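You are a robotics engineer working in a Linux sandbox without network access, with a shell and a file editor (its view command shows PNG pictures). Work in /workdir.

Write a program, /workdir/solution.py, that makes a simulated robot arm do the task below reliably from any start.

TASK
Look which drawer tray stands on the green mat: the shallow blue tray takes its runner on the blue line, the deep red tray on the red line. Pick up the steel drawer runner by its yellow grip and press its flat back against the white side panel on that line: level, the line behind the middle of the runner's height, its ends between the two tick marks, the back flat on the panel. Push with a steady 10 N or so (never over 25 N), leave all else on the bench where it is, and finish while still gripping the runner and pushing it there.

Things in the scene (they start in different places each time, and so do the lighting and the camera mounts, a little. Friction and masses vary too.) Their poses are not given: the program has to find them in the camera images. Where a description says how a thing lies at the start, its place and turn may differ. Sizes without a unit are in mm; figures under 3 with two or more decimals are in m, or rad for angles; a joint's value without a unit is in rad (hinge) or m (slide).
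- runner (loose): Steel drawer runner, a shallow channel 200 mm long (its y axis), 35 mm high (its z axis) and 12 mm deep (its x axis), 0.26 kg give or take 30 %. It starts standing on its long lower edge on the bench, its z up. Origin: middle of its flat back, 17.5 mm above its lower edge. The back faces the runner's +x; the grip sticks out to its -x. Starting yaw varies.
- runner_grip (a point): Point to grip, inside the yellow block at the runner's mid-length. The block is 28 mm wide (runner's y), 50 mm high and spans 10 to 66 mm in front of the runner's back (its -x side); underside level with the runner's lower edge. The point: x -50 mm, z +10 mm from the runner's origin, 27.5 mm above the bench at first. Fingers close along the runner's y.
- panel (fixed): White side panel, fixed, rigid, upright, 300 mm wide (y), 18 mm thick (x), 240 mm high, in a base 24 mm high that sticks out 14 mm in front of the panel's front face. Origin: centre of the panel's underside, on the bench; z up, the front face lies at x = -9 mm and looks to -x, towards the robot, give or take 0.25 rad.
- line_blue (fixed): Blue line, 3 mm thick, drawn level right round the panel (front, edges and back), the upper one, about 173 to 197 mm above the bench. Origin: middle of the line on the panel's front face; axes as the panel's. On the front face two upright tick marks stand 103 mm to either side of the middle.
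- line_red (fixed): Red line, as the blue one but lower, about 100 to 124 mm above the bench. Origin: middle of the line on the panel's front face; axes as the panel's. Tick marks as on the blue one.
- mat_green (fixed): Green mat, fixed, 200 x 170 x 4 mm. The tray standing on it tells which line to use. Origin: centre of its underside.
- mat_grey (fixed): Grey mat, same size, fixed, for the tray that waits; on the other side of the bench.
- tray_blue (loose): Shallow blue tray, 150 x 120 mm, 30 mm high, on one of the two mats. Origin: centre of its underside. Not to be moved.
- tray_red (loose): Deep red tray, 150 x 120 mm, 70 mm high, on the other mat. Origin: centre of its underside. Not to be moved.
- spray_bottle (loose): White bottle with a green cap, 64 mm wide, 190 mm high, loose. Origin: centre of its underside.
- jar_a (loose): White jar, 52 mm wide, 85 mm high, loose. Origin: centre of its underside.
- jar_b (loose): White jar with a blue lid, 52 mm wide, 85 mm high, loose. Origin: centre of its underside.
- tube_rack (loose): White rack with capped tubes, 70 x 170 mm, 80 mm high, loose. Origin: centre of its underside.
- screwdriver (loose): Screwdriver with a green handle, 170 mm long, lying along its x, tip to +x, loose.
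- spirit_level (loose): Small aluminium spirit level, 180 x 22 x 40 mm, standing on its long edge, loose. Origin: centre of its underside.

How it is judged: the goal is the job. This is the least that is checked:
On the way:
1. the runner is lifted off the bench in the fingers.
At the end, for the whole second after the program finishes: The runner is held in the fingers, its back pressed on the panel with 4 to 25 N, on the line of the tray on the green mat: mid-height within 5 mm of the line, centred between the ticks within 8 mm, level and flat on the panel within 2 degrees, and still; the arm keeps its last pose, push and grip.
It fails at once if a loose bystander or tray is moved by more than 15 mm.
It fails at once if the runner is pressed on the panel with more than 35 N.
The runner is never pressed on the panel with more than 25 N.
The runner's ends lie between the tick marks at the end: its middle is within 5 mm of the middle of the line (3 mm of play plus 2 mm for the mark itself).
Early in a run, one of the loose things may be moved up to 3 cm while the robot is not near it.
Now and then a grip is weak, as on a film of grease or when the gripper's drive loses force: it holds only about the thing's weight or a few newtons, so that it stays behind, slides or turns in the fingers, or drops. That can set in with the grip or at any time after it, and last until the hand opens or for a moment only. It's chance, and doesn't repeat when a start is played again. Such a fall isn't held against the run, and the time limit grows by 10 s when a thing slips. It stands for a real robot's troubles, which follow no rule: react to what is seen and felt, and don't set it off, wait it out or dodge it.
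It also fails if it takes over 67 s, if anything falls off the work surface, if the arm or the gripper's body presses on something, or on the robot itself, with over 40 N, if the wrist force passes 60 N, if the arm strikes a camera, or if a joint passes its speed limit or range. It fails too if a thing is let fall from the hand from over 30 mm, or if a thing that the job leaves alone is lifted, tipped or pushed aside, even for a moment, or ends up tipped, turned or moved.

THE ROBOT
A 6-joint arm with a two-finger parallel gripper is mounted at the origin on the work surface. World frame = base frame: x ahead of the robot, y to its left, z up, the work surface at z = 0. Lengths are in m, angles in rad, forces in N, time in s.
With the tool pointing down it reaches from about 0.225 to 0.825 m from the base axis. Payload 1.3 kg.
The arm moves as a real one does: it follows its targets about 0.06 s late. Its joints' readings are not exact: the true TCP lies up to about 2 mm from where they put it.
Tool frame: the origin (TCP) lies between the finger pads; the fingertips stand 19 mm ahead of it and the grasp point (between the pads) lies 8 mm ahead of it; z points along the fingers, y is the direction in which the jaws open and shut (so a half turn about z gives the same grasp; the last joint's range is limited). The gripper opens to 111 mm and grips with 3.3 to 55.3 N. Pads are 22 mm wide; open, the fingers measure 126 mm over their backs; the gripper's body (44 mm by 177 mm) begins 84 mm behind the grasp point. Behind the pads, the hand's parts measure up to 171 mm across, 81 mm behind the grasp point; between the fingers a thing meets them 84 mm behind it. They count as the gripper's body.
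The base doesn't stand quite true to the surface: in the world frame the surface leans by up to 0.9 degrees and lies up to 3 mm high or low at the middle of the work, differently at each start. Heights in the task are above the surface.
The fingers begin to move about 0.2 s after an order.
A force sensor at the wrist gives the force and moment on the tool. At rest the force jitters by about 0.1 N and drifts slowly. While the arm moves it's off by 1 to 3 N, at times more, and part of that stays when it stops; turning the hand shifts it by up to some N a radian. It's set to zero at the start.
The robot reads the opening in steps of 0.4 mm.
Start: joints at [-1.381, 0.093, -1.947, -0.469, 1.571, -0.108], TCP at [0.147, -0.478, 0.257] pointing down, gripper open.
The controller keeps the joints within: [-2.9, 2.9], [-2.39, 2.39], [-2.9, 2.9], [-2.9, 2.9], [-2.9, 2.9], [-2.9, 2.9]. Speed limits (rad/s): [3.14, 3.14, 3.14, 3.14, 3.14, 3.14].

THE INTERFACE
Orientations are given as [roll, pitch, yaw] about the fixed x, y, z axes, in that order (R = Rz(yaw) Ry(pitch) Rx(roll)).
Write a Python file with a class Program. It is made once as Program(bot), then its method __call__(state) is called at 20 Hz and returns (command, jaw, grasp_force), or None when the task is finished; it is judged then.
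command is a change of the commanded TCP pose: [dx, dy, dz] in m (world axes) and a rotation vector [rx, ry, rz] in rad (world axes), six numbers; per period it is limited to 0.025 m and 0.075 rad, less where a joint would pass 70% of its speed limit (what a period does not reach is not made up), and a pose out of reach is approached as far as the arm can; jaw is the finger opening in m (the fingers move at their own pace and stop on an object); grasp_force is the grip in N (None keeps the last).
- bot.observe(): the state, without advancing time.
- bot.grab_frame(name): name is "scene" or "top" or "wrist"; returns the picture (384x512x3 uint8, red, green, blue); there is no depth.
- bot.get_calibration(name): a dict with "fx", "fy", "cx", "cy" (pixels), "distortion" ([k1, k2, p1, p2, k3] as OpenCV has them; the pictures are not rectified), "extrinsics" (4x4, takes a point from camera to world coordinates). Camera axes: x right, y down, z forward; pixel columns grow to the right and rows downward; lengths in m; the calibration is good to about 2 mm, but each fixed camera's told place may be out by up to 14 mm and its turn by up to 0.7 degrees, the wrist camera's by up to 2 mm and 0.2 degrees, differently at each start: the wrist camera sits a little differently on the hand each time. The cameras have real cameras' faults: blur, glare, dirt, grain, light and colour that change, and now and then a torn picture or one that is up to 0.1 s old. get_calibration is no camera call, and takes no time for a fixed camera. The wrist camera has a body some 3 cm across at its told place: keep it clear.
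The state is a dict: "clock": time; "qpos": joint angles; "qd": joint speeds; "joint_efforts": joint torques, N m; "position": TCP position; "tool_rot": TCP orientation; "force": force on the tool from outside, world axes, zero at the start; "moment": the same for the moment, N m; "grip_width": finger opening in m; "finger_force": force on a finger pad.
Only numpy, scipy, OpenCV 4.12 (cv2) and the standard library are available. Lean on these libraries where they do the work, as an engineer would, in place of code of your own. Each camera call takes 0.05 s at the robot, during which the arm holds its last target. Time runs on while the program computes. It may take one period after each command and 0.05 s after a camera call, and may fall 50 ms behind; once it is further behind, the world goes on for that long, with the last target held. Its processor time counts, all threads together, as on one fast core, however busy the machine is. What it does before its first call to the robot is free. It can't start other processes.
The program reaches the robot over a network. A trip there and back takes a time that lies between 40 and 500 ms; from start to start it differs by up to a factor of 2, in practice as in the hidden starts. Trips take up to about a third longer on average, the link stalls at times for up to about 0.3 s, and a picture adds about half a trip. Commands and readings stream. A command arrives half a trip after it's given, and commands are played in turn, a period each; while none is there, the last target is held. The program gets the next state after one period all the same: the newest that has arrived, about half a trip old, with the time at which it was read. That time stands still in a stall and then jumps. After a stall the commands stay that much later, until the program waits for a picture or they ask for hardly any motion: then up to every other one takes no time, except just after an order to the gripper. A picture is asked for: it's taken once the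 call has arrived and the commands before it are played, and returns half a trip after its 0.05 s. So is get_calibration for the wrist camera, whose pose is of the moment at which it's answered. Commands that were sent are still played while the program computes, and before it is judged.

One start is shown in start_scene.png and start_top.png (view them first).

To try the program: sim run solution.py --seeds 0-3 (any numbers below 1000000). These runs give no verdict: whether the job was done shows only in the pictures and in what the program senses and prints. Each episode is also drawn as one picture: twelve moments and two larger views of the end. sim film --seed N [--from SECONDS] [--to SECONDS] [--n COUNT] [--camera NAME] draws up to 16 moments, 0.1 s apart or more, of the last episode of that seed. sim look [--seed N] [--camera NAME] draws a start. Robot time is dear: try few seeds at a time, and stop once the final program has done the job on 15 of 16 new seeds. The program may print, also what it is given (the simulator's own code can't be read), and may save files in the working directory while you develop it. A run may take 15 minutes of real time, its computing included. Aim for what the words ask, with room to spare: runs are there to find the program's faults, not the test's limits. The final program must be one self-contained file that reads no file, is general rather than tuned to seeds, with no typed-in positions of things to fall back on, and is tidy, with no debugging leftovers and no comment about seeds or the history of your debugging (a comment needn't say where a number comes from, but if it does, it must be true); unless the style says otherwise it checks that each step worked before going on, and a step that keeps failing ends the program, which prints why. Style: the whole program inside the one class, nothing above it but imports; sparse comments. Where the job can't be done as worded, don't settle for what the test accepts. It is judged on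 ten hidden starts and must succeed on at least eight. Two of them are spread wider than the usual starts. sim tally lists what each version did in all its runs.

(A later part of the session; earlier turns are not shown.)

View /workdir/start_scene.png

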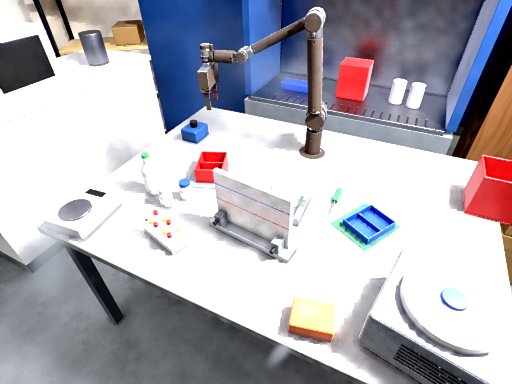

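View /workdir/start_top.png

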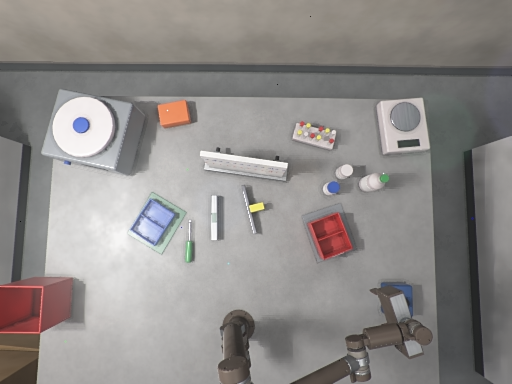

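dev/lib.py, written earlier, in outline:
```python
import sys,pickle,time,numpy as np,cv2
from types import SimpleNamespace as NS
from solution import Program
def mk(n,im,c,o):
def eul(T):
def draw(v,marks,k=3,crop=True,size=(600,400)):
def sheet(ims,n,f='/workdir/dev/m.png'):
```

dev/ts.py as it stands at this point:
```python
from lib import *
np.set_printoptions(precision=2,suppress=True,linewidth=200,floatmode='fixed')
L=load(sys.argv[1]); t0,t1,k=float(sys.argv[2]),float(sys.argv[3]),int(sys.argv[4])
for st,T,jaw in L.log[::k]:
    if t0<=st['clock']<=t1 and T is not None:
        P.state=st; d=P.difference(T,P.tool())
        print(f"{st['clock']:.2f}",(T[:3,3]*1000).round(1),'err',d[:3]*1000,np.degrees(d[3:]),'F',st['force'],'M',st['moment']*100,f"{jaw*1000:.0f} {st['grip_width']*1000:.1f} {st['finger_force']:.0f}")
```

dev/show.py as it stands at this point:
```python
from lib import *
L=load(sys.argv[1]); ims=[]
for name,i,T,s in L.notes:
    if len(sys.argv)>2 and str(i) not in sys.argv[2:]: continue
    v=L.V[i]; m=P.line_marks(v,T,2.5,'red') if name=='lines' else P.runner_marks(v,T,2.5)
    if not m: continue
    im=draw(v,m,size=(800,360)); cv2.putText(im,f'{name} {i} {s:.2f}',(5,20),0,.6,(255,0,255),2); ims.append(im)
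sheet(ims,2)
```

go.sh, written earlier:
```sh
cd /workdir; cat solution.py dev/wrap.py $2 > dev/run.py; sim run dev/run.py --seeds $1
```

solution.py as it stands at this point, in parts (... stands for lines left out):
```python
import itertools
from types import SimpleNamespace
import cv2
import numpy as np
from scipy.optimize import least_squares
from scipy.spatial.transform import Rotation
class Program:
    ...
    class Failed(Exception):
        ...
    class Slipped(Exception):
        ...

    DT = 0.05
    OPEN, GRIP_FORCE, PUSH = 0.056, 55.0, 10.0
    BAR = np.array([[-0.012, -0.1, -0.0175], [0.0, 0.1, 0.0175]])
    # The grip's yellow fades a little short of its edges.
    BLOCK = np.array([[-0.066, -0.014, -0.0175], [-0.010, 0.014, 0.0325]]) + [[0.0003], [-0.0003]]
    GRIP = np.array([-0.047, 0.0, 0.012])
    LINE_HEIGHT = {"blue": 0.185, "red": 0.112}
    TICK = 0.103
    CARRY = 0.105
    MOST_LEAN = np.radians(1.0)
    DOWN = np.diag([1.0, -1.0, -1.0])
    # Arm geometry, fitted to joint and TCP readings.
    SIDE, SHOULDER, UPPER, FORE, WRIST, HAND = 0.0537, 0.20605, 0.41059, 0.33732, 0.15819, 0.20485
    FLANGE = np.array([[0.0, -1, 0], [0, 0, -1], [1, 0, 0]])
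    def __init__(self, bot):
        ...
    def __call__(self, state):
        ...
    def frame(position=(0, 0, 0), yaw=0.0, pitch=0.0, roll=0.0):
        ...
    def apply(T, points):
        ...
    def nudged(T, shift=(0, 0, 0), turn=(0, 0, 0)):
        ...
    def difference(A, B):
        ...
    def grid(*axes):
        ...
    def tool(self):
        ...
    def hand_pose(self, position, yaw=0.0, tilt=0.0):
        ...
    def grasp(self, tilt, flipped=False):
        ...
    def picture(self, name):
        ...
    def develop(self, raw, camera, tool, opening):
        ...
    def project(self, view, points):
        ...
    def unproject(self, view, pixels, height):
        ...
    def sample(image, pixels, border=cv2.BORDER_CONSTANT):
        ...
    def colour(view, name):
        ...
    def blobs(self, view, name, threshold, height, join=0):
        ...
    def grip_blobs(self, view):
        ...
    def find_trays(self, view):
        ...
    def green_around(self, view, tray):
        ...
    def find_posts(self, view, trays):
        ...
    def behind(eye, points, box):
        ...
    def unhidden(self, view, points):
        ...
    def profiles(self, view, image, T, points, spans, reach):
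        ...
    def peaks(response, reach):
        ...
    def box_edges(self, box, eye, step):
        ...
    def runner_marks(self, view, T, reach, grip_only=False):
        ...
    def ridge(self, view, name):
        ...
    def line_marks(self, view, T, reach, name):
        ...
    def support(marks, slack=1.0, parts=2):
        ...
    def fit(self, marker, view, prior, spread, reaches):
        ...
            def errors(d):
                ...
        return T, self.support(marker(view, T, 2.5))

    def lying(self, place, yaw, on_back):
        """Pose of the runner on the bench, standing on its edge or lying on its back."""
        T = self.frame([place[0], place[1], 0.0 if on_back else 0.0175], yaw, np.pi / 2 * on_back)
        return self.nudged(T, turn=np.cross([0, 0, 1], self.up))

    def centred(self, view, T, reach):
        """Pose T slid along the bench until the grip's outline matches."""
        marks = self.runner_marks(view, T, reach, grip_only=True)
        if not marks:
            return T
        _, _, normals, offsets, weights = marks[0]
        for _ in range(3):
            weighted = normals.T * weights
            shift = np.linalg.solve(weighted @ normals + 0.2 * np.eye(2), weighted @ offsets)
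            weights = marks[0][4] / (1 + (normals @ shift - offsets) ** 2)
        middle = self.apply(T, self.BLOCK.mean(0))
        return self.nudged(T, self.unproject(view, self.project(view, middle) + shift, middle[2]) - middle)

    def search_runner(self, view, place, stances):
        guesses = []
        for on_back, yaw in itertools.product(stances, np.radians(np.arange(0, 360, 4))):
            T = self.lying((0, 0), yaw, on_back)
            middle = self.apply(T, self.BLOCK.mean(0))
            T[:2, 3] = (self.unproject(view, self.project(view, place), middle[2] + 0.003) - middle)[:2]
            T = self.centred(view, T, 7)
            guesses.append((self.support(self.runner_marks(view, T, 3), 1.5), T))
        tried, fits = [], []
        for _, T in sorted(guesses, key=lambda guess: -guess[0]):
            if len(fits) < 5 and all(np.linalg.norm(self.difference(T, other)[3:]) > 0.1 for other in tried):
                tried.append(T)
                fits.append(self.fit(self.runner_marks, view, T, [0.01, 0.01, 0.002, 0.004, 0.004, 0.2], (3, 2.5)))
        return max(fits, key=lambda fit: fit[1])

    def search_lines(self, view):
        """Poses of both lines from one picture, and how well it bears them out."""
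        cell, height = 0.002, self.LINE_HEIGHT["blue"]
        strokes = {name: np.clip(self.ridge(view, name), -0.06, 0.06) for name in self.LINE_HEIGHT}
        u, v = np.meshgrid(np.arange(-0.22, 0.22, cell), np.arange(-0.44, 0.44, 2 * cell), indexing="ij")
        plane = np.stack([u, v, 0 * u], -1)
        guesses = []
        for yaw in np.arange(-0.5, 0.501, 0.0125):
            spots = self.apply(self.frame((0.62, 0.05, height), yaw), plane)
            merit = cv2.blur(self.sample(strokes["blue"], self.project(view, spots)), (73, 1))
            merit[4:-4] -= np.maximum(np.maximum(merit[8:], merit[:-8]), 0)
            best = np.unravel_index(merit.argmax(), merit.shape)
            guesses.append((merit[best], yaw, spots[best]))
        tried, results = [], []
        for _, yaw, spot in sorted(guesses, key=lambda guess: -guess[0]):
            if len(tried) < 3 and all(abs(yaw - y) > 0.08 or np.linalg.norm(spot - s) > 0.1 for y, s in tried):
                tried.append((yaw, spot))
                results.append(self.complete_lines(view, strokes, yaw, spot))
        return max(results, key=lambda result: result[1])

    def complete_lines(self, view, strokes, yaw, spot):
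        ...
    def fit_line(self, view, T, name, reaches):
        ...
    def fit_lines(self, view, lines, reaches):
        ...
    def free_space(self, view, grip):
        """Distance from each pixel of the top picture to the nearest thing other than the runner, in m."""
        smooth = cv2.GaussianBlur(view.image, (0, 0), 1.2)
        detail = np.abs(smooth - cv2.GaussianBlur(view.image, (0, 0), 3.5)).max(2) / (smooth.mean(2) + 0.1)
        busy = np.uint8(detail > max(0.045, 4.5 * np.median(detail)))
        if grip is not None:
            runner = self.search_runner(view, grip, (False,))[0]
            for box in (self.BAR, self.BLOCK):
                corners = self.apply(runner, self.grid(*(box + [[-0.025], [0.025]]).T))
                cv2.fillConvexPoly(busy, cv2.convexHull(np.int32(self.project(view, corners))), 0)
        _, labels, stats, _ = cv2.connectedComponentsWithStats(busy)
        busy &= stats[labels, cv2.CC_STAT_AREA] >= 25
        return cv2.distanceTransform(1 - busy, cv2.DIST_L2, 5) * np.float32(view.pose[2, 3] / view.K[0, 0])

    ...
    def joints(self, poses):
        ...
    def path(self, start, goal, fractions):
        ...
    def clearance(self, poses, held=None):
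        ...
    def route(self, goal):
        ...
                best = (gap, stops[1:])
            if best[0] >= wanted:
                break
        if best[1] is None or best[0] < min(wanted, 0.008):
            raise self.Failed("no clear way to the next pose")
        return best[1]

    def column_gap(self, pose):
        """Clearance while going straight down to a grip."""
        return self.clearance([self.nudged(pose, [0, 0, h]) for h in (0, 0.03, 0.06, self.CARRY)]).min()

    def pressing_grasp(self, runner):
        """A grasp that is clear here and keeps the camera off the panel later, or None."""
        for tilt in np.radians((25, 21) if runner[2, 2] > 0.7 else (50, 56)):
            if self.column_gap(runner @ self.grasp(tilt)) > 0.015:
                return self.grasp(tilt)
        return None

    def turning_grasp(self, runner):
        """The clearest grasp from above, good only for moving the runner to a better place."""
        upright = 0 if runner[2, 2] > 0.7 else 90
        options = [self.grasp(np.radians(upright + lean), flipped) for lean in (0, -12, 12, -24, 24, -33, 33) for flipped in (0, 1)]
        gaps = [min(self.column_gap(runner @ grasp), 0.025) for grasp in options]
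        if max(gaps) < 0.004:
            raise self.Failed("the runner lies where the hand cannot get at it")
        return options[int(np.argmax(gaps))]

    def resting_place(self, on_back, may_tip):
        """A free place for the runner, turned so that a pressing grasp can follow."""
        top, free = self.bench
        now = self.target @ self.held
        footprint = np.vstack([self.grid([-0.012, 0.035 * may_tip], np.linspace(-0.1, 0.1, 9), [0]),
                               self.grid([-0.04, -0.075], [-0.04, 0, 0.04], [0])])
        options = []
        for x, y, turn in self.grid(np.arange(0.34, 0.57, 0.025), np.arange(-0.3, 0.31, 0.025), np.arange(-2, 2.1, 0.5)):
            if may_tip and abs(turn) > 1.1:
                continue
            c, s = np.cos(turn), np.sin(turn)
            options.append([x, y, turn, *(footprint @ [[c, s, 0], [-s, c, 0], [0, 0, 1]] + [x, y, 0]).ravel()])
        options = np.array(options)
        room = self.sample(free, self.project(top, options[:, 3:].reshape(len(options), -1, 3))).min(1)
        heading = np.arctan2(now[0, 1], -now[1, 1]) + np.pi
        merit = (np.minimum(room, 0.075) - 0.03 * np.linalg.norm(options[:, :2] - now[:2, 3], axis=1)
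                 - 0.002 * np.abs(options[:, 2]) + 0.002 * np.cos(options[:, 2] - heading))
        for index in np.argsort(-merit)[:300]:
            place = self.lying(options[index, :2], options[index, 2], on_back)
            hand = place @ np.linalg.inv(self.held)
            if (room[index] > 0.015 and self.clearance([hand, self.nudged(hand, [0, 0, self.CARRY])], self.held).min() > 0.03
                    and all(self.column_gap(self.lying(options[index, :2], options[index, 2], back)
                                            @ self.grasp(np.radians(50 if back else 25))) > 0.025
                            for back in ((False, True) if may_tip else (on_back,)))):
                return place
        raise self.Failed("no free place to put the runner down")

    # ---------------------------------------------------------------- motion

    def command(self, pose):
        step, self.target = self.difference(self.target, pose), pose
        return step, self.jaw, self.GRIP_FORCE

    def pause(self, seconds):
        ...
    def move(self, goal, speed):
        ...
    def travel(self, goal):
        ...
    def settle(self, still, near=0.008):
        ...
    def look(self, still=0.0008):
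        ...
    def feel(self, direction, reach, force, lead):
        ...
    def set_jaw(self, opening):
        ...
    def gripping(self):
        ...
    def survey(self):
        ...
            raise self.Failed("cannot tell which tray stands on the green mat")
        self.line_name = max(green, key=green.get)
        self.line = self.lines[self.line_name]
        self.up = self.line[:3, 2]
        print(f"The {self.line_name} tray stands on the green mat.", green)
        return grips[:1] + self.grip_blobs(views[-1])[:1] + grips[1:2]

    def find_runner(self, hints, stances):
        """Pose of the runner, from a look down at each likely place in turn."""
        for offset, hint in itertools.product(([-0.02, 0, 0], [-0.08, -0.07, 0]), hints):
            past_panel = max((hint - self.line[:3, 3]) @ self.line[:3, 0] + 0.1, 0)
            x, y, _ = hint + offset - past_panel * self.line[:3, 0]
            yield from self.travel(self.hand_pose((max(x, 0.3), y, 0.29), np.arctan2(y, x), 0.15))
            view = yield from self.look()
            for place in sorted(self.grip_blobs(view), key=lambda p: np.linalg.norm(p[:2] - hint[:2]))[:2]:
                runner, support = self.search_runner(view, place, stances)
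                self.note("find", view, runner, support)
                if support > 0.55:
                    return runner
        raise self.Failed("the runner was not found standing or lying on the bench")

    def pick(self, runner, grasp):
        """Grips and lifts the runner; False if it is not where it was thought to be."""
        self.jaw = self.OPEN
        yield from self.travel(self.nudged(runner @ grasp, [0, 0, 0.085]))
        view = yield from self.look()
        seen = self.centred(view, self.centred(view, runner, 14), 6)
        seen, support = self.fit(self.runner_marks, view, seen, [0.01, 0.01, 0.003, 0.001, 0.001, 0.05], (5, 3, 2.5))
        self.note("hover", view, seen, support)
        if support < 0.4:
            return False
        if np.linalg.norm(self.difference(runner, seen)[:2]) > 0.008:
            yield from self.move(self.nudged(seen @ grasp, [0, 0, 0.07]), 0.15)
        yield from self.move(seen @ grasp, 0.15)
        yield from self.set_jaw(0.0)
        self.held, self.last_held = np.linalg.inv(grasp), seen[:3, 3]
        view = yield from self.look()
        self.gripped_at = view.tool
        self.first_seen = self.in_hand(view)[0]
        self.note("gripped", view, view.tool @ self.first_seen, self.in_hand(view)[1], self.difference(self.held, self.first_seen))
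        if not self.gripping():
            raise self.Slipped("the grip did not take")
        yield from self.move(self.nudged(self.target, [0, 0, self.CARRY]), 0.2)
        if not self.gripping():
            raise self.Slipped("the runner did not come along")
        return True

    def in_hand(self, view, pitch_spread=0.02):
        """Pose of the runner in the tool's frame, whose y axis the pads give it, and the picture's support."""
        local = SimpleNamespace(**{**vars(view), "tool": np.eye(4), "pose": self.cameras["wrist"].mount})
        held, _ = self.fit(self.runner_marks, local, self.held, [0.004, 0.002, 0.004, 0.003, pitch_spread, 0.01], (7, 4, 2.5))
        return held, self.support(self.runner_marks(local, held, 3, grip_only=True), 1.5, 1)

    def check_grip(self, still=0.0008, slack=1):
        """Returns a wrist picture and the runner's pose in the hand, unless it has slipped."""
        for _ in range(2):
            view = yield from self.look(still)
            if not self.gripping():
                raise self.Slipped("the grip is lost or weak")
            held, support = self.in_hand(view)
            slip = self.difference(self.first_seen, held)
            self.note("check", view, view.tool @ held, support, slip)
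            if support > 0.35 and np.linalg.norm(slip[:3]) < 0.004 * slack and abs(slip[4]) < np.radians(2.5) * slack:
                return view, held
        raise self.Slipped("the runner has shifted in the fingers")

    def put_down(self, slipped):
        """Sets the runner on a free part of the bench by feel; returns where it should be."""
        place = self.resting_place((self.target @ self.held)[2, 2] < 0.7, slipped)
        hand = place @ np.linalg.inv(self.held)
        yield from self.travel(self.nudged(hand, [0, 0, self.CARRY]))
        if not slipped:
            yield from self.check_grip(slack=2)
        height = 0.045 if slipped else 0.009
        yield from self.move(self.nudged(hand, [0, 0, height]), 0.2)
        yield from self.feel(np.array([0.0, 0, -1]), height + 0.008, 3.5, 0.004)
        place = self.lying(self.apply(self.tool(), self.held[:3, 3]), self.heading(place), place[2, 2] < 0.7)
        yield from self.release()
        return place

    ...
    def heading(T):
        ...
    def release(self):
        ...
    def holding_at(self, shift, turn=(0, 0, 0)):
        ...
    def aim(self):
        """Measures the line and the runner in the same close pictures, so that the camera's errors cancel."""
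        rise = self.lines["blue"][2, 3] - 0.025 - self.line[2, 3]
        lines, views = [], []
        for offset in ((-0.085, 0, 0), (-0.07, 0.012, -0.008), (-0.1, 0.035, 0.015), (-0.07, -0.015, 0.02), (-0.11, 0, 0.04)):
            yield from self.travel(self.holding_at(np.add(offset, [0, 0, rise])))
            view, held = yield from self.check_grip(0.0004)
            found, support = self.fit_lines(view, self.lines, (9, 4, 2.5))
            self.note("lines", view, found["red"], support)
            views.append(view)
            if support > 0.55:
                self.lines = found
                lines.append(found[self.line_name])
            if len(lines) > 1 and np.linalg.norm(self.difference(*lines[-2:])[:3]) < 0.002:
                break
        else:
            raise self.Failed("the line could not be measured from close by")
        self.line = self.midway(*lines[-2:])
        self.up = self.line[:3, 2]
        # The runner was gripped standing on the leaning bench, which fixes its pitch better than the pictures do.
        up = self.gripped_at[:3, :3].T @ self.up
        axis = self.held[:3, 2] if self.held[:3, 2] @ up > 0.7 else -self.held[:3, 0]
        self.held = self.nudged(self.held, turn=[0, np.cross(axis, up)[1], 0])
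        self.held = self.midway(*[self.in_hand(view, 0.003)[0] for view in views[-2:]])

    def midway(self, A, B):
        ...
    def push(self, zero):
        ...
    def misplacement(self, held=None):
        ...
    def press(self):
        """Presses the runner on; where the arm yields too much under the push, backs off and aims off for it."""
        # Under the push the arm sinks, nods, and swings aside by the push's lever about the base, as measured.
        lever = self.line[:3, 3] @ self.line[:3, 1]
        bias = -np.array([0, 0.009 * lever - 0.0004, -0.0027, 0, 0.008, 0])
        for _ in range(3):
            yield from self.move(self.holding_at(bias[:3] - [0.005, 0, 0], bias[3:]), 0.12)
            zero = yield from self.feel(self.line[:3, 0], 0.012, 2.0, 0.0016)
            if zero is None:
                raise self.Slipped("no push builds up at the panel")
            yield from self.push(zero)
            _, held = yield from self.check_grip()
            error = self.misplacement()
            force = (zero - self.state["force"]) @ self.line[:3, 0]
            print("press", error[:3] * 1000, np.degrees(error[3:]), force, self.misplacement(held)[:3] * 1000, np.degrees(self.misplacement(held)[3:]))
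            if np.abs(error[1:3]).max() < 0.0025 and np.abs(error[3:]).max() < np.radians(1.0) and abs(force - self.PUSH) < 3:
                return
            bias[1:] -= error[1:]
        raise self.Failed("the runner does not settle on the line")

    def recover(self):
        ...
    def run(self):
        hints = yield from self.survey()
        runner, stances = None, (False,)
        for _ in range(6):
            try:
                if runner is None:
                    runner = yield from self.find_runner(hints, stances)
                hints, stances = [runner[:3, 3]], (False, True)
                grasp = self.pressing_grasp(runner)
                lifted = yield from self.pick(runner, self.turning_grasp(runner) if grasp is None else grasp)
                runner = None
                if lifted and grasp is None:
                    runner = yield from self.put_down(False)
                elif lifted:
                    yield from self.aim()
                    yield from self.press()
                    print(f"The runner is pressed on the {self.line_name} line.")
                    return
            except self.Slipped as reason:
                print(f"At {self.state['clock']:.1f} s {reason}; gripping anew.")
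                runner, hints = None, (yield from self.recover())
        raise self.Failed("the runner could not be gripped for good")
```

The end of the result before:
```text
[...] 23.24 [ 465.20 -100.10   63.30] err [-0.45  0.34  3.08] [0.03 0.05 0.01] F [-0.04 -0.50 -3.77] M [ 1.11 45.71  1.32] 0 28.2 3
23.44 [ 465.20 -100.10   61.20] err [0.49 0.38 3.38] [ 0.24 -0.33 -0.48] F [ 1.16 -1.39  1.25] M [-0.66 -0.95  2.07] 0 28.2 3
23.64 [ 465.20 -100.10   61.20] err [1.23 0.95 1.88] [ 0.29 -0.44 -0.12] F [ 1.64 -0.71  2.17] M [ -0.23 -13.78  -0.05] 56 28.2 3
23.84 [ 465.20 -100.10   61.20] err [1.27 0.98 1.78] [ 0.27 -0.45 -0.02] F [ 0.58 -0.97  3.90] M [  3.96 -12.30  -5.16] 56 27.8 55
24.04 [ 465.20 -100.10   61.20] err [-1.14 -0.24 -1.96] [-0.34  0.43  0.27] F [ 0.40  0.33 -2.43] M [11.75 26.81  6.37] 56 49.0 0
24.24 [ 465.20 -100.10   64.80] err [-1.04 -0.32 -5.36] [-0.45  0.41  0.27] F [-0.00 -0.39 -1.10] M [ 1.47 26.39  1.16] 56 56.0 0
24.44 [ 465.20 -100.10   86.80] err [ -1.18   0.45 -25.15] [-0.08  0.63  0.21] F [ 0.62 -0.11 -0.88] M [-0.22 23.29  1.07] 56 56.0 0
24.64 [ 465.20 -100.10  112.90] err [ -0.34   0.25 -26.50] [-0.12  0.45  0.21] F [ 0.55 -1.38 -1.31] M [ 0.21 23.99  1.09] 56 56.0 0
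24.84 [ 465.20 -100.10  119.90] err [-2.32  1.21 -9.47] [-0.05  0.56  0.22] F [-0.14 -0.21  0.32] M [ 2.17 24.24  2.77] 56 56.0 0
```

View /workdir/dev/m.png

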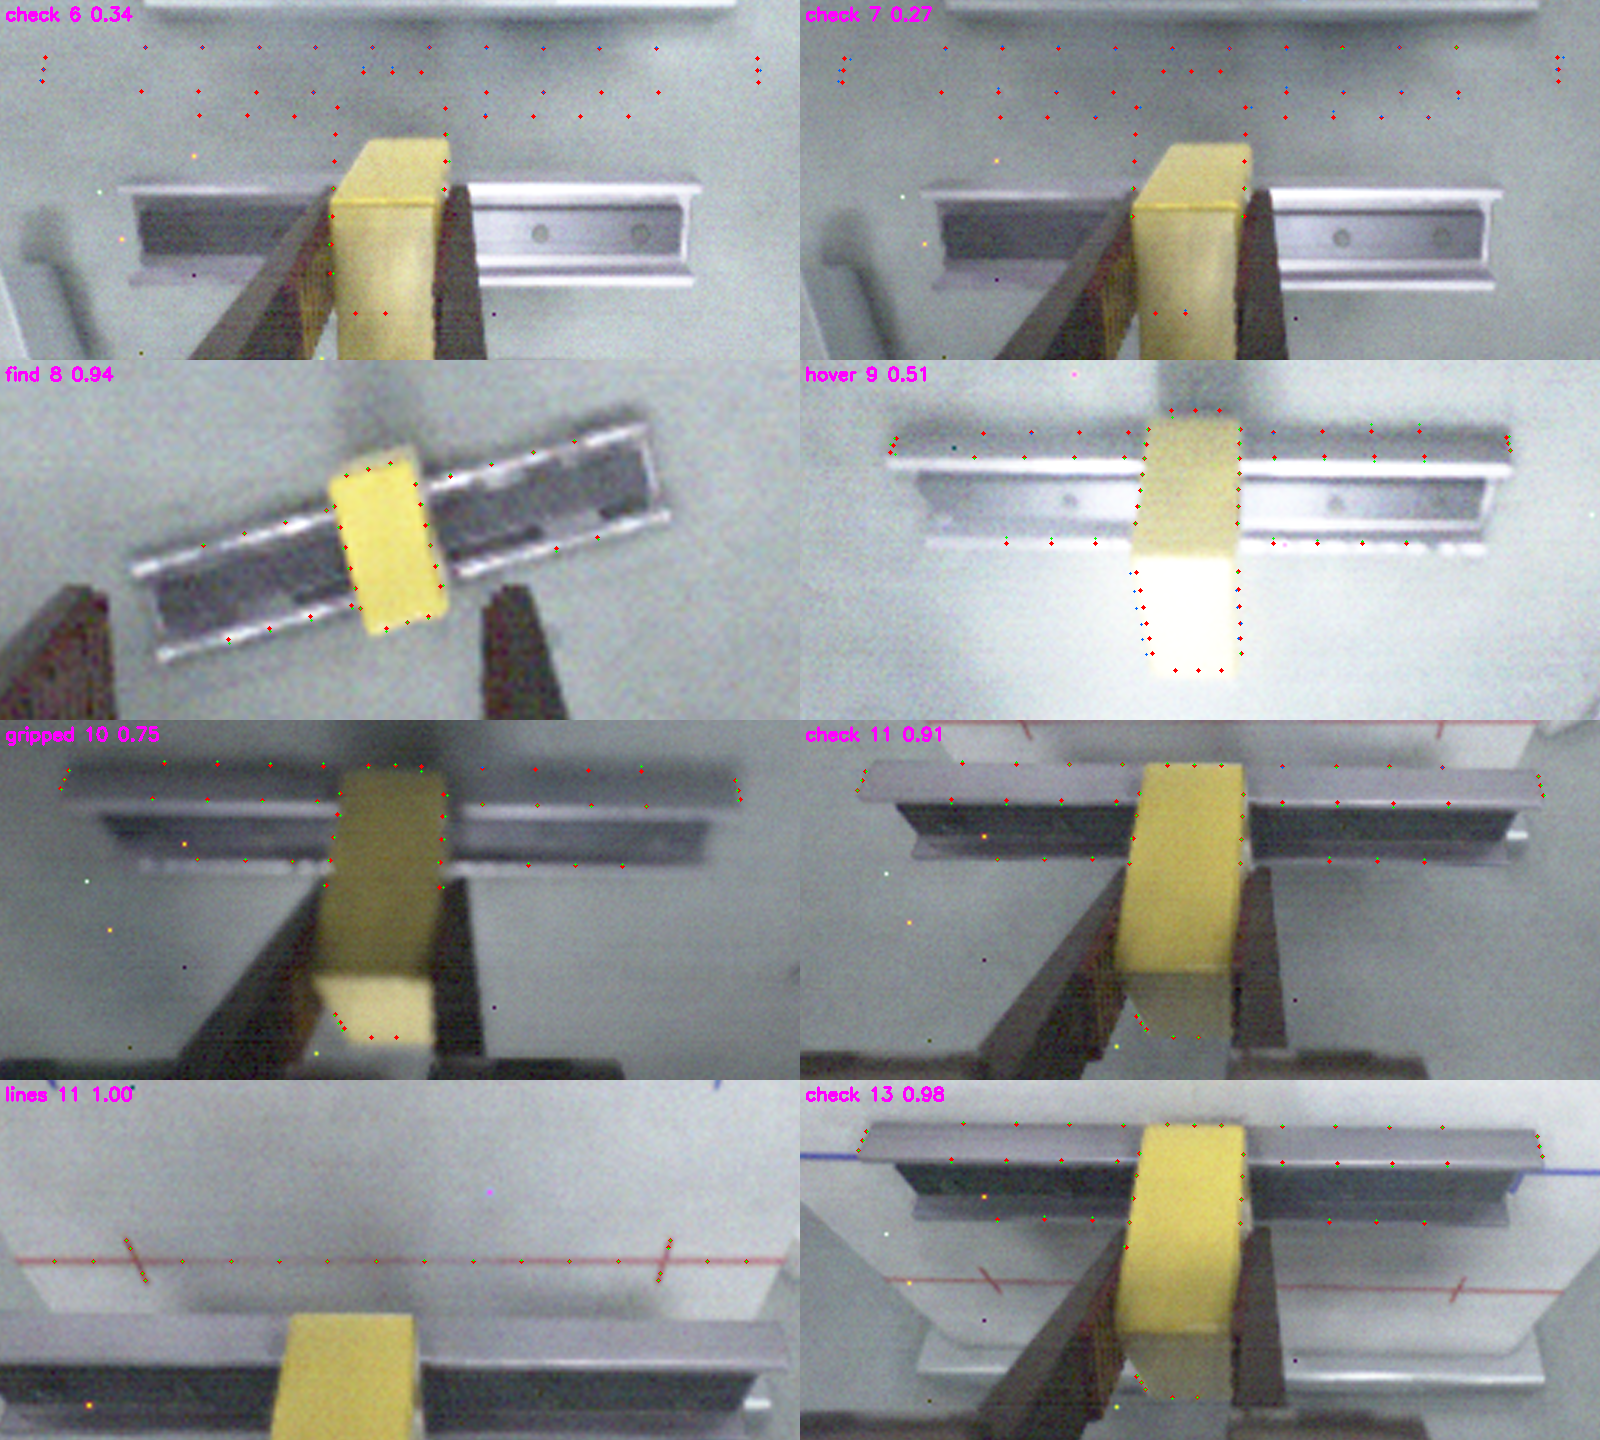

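```bash
cd /workdir; python3 - <<'E'
s=open('solution.py').read()
def rep(a,b):
    global s
    assert a in s,a
    s=s.replace(a,b)
def between(a,b,new):
    global s
    i=s.index(a); j=s.index(b,i) if b else len(s)
    s=s[:i]+new+s[j:]
rep('''        return held, self.support(self.runner_marks(local, held, 3, grip_only=True), 1.5, 1)
''','''        # The grip's sides stay in place however it slips, so only its cross edges count.
        marks = [[part[np.abs(mark[2][:, 1]) > 0.9] for part in mark] for mark in self.runner_marks(local, held, 3, True)]
        return held, self.support([mark for mark in marks if len(mark[0])], 1.5, 1)
''')
rep("support > 0.35 and np.linalg","support > 0.3 and np.linalg")
between('    def search_runner','        guesses = []','''    def search_runner(self, view, place, stances):
        """Best pose of the runner, and its support, over all headings of the given (pitch, height) stances."""
''')
rep('''        for on_back, yaw in itertools.product(stances, np.radians(np.arange(0, 360, 4))):
            T = self.lying((0, 0), yaw, on_back)
''','''        for stance, yaw in itertools.product(stances, np.radians(np.arange(0, 360, 4))):
            T = self.lying((0, 0), yaw, stance)
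''')
rep('''                fits.append(self.fit(self.runner_marks, view, T, [0.01, 0.01, 0.002, 0.004, 0.004, 0.2], (3, 2.5)))
        return max(fits, key=lambda fit: fit[1])
''','''                fits.append(self.fit_runner(view, T, (3, 2.5)))
        return max(fits, key=lambda fit: fit[1])

    def fit_runner(self, view, T, reaches):
        rise, tilt = (0.003, 0.001) if self.stance(T) else (0.01, 0.1)
        return self.fit(self.runner_marks, view, T, [0.01, 0.01, rise, tilt, tilt, 0.1], reaches)
''')
between('    def lying','    def centred','''    def lying(self, place, yaw, stance):
        pitch, height = stance
        T = self.frame([place[0], place[1], height], yaw, np.radians(pitch))
        return self.nudged(T, turn=np.cross([0, 0, 1], self.up))

    def stance(self, T):
        """UPRIGHT or ON_BACK if the runner rests flat on the bench in this pose, else None."""
        for stance, axis in ((self.UPRIGHT, T[:3, 2]), (self.ON_BACK, -T[:3, 0])):
            if axis @ self.up > np.cos(np.radians(2)) and abs(T[2, 3] - stance[1]) < 0.013:
                return stance
        return None

''')
rep("    LINE_HEIGHT =","""    # Ways the runner may lie: pitch in degrees and the height of its origin.
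    UPRIGHT, ON_BACK = (0, 0.0175), (90, 0.0)
    ASKEW = ((-25, 0.042), (0, 0.04), (25, 0.02), (65, 0.015), (90, 0.022), (115, 0.02))
    LINE_HEIGHT =""")
rep("self.search_runner(view, grip, (False,))","self.search_runner(view, grip, [self.UPRIGHT])")
rep('''        for tilt in np.radians((25, 21) if runner[2, 2] > 0.7 else (50, 56)):
''','''        for tilt in np.radians(self.TILTS.get(self.stance(runner), ())):
''')
rep("    LINE_HEIGHT =","    TILTS = {UPRIGHT: (25, 21), ON_BACK: (50, 56)}\n    LINE_HEIGHT =")
rep('''        upright = 0 if runner[2, 2] > 0.7 else 90
        options = [self.grasp(np.radians(upright + lean), flipped) for lean in (0, -12, 12, -24, 24, -33, 33) for flipped in (0, 1)]
''','''        pitch = np.arctan2(-runner[2, 0], runner[2, 2])
        leans = np.radians([0, -12, 12, -24, 24, -33, 33])
        options = [self.grasp(pitch + lean, flipped) for lean in leans for flipped in (False, True)]
''')
between('    def resting_place','    # ---------------------------------------------------------------- motion','''    def resting_place(self, slipped):
        """A free place for the runner, turned so that a pressing grasp can follow however it comes to rest."""
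        top, free = self.bench
        now = self.target @ self.held
        stance = self.UPRIGHT if now[2, 2] > 0.7 else self.ON_BACK
        outcomes = list(self.TILTS) if slipped else [stance]
        footprint = np.vstack([self.grid([-0.012, 0.03 * (self.ON_BACK in outcomes)], np.linspace(-0.1, 0.1, 9), [0]),
                               self.grid([-0.04, -0.075], [-0.04, 0, 0.04], [0])])
        places = self.grid(np.arange(0.34, 0.57, 0.025), np.arange(-0.3, 0.31, 0.025), np.arange(-2, 2.1, 0.5))
        turns = Rotation.from_euler("z", places[:, 2:]).as_matrix()
        spots = footprint @ turns.transpose(0, 2, 1) + places[:, None] * [1, 1, 0]
        room = self.sample(free, self.project(top, spots)).min(1)
        merit = (np.minimum(room, 0.075) - 0.03 * np.linalg.norm(places[:, :2] - now[:2, 3], axis=1)
                 - 0.002 * np.abs(places[:, 2]) + 0.002 * np.cos(places[:, 2] - self.heading(now)))
        for index in np.argsort(-merit)[:min(500, np.sum(room > 0.015))]:
            *spot, yaw = places[index]
            hand = self.lying(spot, yaw, stance) @ np.linalg.inv(self.held)
            next_grips = (self.lying(spot, yaw, rest) @ self.grasp(np.radians(self.TILTS[rest][0])) for rest in outcomes)
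            if self.column_gap(hand, self.held) > 0.03 and all(self.column_gap(grip) > 0.025 for grip in next_grips):
                return self.lying(spot, yaw, stance)
        raise self.Failed("no free place to put the runner down")

''')
rep('''    def column_gap(self, pose):''','''    def column_gap(self, pose, held=None):''')
rep("(0, 0.03, 0.06, self.CARRY)]).min()","(0, 0.03, 0.06, self.CARRY)], held).min()")
rep("self.resting_place((self.target @ self.held)[2, 2] < 0.7, slipped)","self.resting_place(slipped)")
rep("self.heading(place), place[2, 2] < 0.7)","self.heading(place), self.stance(place))")
rep("def find_runner(self, hints, stances):","def find_runner(self, hints, handled):")
rep('''                runner, support = self.search_runner(view, place, stances)
''','''                runner, support = self.search_runner(view, place, list(self.TILTS) if handled else [self.UPRIGHT])
                if handled and support < 0.8:
                    askew = self.search_runner(view, place, self.ASKEW)
                    runner, support = askew if askew[1] > support + 0.12 else (runner, support)
''')
rep("self.fit(self.runner_marks, view, seen, [0.01, 0.01, 0.003, 0.001, 0.001, 0.05], (5, 3, 2.5))","self.fit_runner(view, seen, (5, 3, 2.5))")
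rep("runner, stances = None, (False,)","runner, handled = None, False")
rep("self.find_runner(hints, stances)","self.find_runner(hints, handled)")
rep("hints, stances = [runner[:3, 3]], (False, True)","hints, handled = [runner[:3, 3]], True")
rep('''        self.held = self.midway(*[self.in_hand(view, 0.003)''','''        if abs(self.difference(self.held, held)[4]) > np.radians(4):
            raise self.Slipped("the runner sits askew in the fingers")
        self.held = self.midway(*[self.in_hand(view, 0.003)''')
rep('''        bias = -np.array([0, 0.009 * lever - 0.0004, -0.0027, 0, 0.008, 0])
''','''        sink, nod = (0.0027, 0.008) if self.held[2, 2] < -0.8 else (0.0012, 0.004)
        bias = -np.array([0, 0.009 * lever - 0.0004, -sink, 0, nod, 0])
''')
open('solution.py','w').write(s)
E
cd dev; cat > t8.py <<'E'
from lib import *
np.set_printoptions(precision=2,suppress=True,linewidth=200,floatmode='fixed')
for n in sys.argv[1:]:
    L=load(n); out=[]
    for name,i,T,s in L.notes:
        v=L.V[i]
        if name in('gripped','check'):
            P.cameras['wrist']=NS(mount=np.linalg.inv(v.tool)@v.pose); P.held=v.held; out.append(P.in_hand(v)[1])
    print(n,np.array(out))
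E
python3 t8.py 3 4 5 6 7 8 9 10 11 12; cd ..
mk(){ sed "s/MODE/'$1'/g; s/WHEN/$2/" dev/inj.tpl > dev/inj.py; }
mk drop "s.misplacement()[0]>-0.001 and abs(s.misplacement()[1])<.01 and s.target[2,3]>.1"; bash dev/go.sh 9-10 dev/inj.py
```

```text
3 [0.99 0.96 0.96 0.91]
4 [0.99 0.93 0.96 0.56 0.53 0.55 0.62 0.58]
5 [0.95 0.89 0.94 0.95 0.99 0.98 0.96 0.93]
6 [1.00 0.99 0.96 0.98 0.98 0.85]
7 [0.98 0.97 0.95 0.95 0.91 0.99]
8 [0.99 0.89 0.98 0.99 0.99 0.96]
9 [0.98 0.96 0.91 0.97]
10 [0.99 0.01 0.01 0.50 0.93 0.91 0.95]
11 [1.00 1.00 1.00 1.00 1.00 0.99 0.99 0.91]
12 [0.95 0.81 0.84 0.47 0.82 0.92 0.91]
seed 9: ran (52.23 s, 1.74 s of it while the program computed)
  peaks (forces smoothed over 0.04 s; joint_speed as a share of its limit): {'wrist_N': 9.51, 'joint_speed': 0.56}
  printed:
    3.1 lines 2 [685.9   28.48 109.1    0.27   0.68   7.48] 1.0
    The red tray stands on the green mat. {'blue': 1.572425026097335e-05, 'red': 0.010168916720431298}
    5.5 find 3 [544.79 -40.83  15.13   0.7    0.2   58.52] 0.99
    7.7 hover 4 [544.51 -43.43  14.55   0.71   0.2   58.45] 0.98
    9.9 gripped 5 [544.78 -43.18  15.13   0.91  -0.57  58.1 ] 0.96 [ 0.55 -0.09 -0.27  0.06  0.79  0.36]
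    12.8 check 6 [602.2   17.66 166.54   0.38   0.41   7.35] 0.86 [-0.32  0.12 -0.15 -0.09 -0.46 -0.3 ]
    12.8 lines 6 [686.34  28.01 108.2    0.26   0.62   7.58] 0.99
    14.4 check 7 [615.91  30.94 159.19   0.22  -0.1    7.4 ] 0.91 [ 0.01  0.13 -0.16 -0.09 -0.02 -0.3 ]
    14.4 lines 7 [686.26  27.92 107.7    0.3    0.64   7.61] 0.99
    inject 16.9333
    At 17.9 s no push builds up at the panel; gripping anew.
    22.1 find 8 [646.29  13.83  14.35   0.29   0.63   6.37] 0.99
    24.2 hover 9 [646.16  12.88  13.56   0.29   0.63   6.21] 0.89
    26.4 gripped 10 [646.38  12.57  13.63   0.26  -0.25   6.01] 0.69 [ 0.21  0.02  0.11 -0.05  0.88  0.18]
    28.9 check 11 [601.38  16.73 159.04   0.07   1.79   7.87] 0.17 [-4.42 -0.35  5.81 -0.03 -2.08 -0.52]
    29.3 check 12 [601.24  16.77 158.95   0.09   1.87   7.87] 0.17 [-4.44 -0.35  5.77 -0.02 -2.15 -0.51]
    At 29.3 s the runner has shifted in the fingers; gripping anew.
    37.8 find 13 [466.58 -98.02  16.64   0.2    0.66   0.62] 0.99
    40.2 hover 14 [465.81 -99.38  15.95   0.2    0.66   0.35] 0.92
    42.4 gripped 15 [465.91 -99.6   16.26   0.18   0.02   0.24] 0.94 [ 0.34  0.04 -0.22 -0.02  0.65  0.14]
    45.5 check 16 [602.97  16.47 165.6    0.12  -0.07   7.91] 0.97 [ 0.   -0.1   0.39  0.02  0.06 -0.16]
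    45.5 lines 16 [686.31  28.58 107.85   0.3    0.61   7.54] 1.0
    46.7 check 17 [616.51  31.12 157.69   0.28  -0.59   7.64] 0.97 [ 0.32 -0.1   0.34  0.01  0.58 -0.13]
    46.7 lines 17 [686.18  28.16 107.69   0.3    0.66   7.5 ] 0.98
    50.9 check 18 [687.17  28.53 109.14   0.27   0.64   7.53] 0.64 [ 1.32  0.45 -0.77  0.06 -0.61 -0.18]
    press [ 0.05  0.58 -0.22] [-0.07 -0.03  0.03] 9.680853598024667 [0.92 0.04 1.38] [-0.03  0.    0.01]
    The runner is pressed on the red line.
    log 14
seed 10: ran (35.97 s, 1.35 s of it while the program computed)
  peaks (forces smoothed over 0.04 s; joint_speed as a share of its limit): {'wrist_N': 9.55, 'joint_speed': 0.54}
  printed:
    3.2 lines 2 [665.97  87.15 118.67   0.85   0.52 -10.35] 0.99
    The blue tray stands on the green mat. {'red': 0.0, 'blue': 0.023857122054323554}
    5.6 find 3 [547.98 -34.17  16.04   0.98  -0.18  33.03] 0.95
    7.6 hover 4 [547.13 -36.47  16.01   0.99  -0.18  32.98] 0.94
    9.8 gripped 5 [546.74 -35.23  15.53   1.4    0.54  32.09] 0.91 [ 0.62 -1.41  0.56 -0.05 -0.68  0.78]
    13.4 check 6 [584.2  102.34 164.94   1.1    0.02 -11.12] 0.93 [ 0.75  0.38 -0.59 -0.06  1.19  0.01]
    13.4 lines 6 [665.33  86.44 117.53   0.66   0.75 -10.49] 0.99
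    14.7 check 7 [601.15 111.74 156.78   1.14  -0.22 -11.15] 0.93 [ 0.75  0.31 -0.33 -0.03  1.44  0.08]
    14.7 lines 7 [665.39  86.4  117.     0.64   0.77 -10.42] 1.0
    inject 17.0417
    At 18.1 s no push builds up at the panel; gripping anew.
    22.2 find 8 [620.78  85.49  14.38   0.68   0.73  -6.52] 0.96
    24.4 hover 9 [622.17  85.65  17.18   0.69   0.73  -5.93] 0.77
    26.6 gripped 10 [623.31  85.43  15.73   0.75   0.19  -6.27] 0.84 [ 0.1  -1.64  1.76  0.09  0.52  0.47]
    29.2 check 11 [583.36 102.31 161.93   0.93  -0.02 -10.93] 0.97 [-0.04  0.36 -0.17 -0.03  0.24  0.12]
    29.2 lines 11 [665.22  86.14 117.14   0.63   0.78 -10.51] 0.99
    30.4 check 12 [599.99 111.56 153.19   0.99  -0.32 -11.03] 0.93 [-0.07  0.33 -0.08 -0.01  0.61  0.2 ]
    30.4 lines 12 [665.43  86.33 117.1    0.66   0.75 -10.43] 1.0
    34.6 check 13 [666.67  84.86 187.87   0.68   0.   -10.3 ] 0.95 [ 0.19  0.3  -0.3   0.02  0.21  0.04]
    press [ 0.12 -0.25  0.47] [ 0.04 -0.13  0.11] 9.869310671920926 [ 0.5  -0.2   0.84] [ 0.03 -0.76  0.18]
    The runner is pressed on the blue line.
    log 13
seed 9 drawn, picture: /workdir/pics/film_16_9.png
seed 10 drawn, picture: /workdir/pics/film_16_10.png
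2 run
```

```bash
cd /workdir/dev; python3 ts.py 14 25.6 29.4 2; python3 show.py 14 8 9 10 11 12 18
```

View /workdir/dev/m.png

```text
25.68 [596.30   7.40  33.40] err [-0.23  0.10 -0.04] [0.03 0.01 0.02] F [-0.57  0.55 -0.69] M [ 0.20 27.06 -0.50] 0 56.0 0
25.78 [596.30   7.40  33.40] err [-0.10  0.09  0.04] [ 0.03 -0.01  0.02] F [-0.73  0.46 -0.62] M [ 1.27 26.91  1.16] 0 49.4 0
25.88 [596.30   7.40  33.40] err [-0.03  0.01  0.09] [ 0.01 -0.02  0.01] F [-0.69  0.42 -0.71] M [ 0.25 26.61 -0.51] 0 34.7 0
25.98 [596.30   7.40  33.40] err [-0.02 -0.30  0.08] [-0.05 -0.01 -0.01] F [-0.56  0.34 -0.50] M [-5.78 26.40 -1.43] 0 27.8 55
26.08 [596.30   7.40  33.40] err [-0.02 -0.28  0.08] [-0.06 -0.01 -0.01] F [-0.62  0.21 -0.72] M [-6.11 25.34 -4.20] 0 27.8 55
26.18 [596.30   7.40  33.40] err [-0.02 -0.28  0.08] [-0.05 -0.01 -0.01] F [-0.54  0.35 -0.58] M [-5.88 24.77 -5.23] 0 27.8 55
26.45 [596.30   7.40  33.80] err [-0.02 -0.28 -0.31] [-0.05 -0.01 -0.01] F [-0.59  0.35 -0.62] M [-5.23 25.46 -3.57] 0 27.8 55
26.55 [596.30   7.40  36.30] err [-0.02 -0.28 -2.85] [-0.05 -0.01 -0.01] F [-0.63  0.38 -0.62] M [-4.62 26.38 -3.15] 0 27.8 55
26.65 [596.30   7.40  43.20] err [-0.02 -0.28 -9.74] [-0.05 -0.01 -0.01] F [-0.65  0.38 -0.65] M [-5.52 27.29 -2.49] 0 27.8 55
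26.75 [596.30   7.40  55.40] err [ -0.46  -0.26 -21.69] [-0.08  0.26  0.12] F [-0.63  0.61 -2.59] M [-4.78 21.43 -2.88] 0 27.8 55
26.85 [596.30   7.40  71.90] err [ -1.35  -0.11 -33.36] [-0.07  0.75  0.20] F [-0.94  1.79 -6.07] M [-4.30 74.47 -0.79] 0 27.8 55
26.95 [596.30   7.40  90.60] err [  0.48  -0.29 -35.84] [-0.11  0.31  0.19] F [ 0.44  0.22 -2.81] M [-5.46 57.11 -0.30] 0 27.8 55
27.05 [596.30   7.40 108.50] err [  0.40  -0.40 -36.67] [-0.12  0.34  0.18] F [ 0.34 -0.16 -4.24] M [-6.75 63.40 -1.14] 0 27.8 55
27.15 [596.30   7.40 123.10] err [  0.61  -0.23 -31.90] [-0.10  0.24  0.20] F [-0.68 -0.46 -4.03] M [-3.50 57.53  0.60] 0 27.8 55
27.25 [596.30   7.40 132.60] err [ -0.51  -0.22 -24.66] [-0.11  0.35  0.19] F [-1.03  1.41 -3.88] M [-4.43 58.12 -0.63] 0 27.8 55
27.35 [596.30   7.40 137.10] err [ -2.11   0.02 -16.60] [-0.08  0.52  0.19] F [-0.86  0.63 -3.55] M [-4.19 59.11 -2.27] 0 27.8 55
27.45 [596.30   7.40 138.30] err [-2.41  0.07 -9.38] [-0.05  0.55  0.14] F [-0.21  0.59 -4.24] M [-3.37 58.80 -1.26] 0 27.8 55
27.55 [596.20   7.40 138.40] err [-1.44 -0.10 -4.07] [-0.06  0.35  0.07] F [-0.97  0.10 -3.51] M [-4.40 55.91  0.01] 0 27.8 55
27.65 [595.20   7.40 139.60] err [-0.03 -0.08 -3.63] [-0.02  0.28  0.02] F [-0.70  0.76 -3.56] M [-4.17 60.09 -0.11] 0 27.8 55
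27.75 [591.10   7.60 144.00] err [ 4.08 -0.33 -7.33] [-0.02  0.24 -0.13] F [-0.71  0.85 -3.93] M [-5.20 61.05 -1.13] 0 27.8 55
27.85 [582.80   8.10 153.10] err [ 12.37  -0.67 -13.16] [-0.01  0.04 -0.38] F [-1.06  1.13 -4.83] M [-4.79 64.91 -1.79] 0 27.8 55
27.95 [571.80   8.70 165.00] err [ 20.41  -0.78 -16.91] [-0.02 -0.35 -0.54] F [-1.15  0.34 -3.86] M [-2.72 51.33 -0.34] 0 27.8 55
28.05 [561.80   9.30 175.90] err [ 20.75  -0.72 -18.64] [-0.02 -0.22 -0.57] F [-1.13  0.90 -4.93] M [-6.04 66.03 -1.29] 0 27.8 55
28.15 [555.70   9.70 182.60] err [ 16.40  -0.36 -12.34] [-0.02 -0.39 -0.41] F [-0.80  0.48 -3.92] M [-2.67 60.91  1.54] 0 27.8 55
28.25 [553.30   9.80 185.10] err [ 9.23  0.16 -4.46] [-0.02 -0.38 -0.20] F [-1.49  1.25 -5.75] M [-2.29 80.74  1.74] 0 27.8 55
28.35 [553.00   9.80 185.50] err [4.44 0.54 1.80] [-0.03 -0.55 -0.01] F [-0.66  0.82 -2.87] M [-3.14 57.22  1.21] 0 27.8 55
28.45 [553.00   9.80 185.50] err [1.47 0.41 1.83] [-0.03 -0.26  0.03] F [-0.84  0.71 -3.32] M [-4.51 63.11 -0.83] 0 27.8 55
28.55 [553.00   9.80 185.50] err [0.55 0.27 0.87] [-0.01 -0.10  0.02] F [-0.83  0.54 -4.17] M [-6.37 61.97 -0.62] 0 27.8 55
28.65 [553.00   9.80 185.50] err [0.37 0.11 0.73] [-0.01 -0.08  0.01] F [-0.68  0.83 -3.87] M [-5.91 60.10 -1.37] 0 27.8 55
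28.92 [553.00   9.80 185.50] err [0.06 0.06 0.41] [ 0.01 -0.04  0.00] F [-0.77  0.67 -3.85] M [-5.88 60.30 -1.28] 0 27.8 55
29.02 [553.00   9.80 185.50] err [0.02 0.04 0.37] [ 0.01 -0.03  0.00] F [-0.84  0.73 -3.74] M [-5.55 59.55 -0.89] 0 27.8 55
29.12 [553.00   9.80 185.50] err [0.00 0.05 0.35] [ 0.01 -0.03  0.00] F [-0.73  0.66 -3.90] M [-5.40 59.89 -1.78] 0 27.8 55
```

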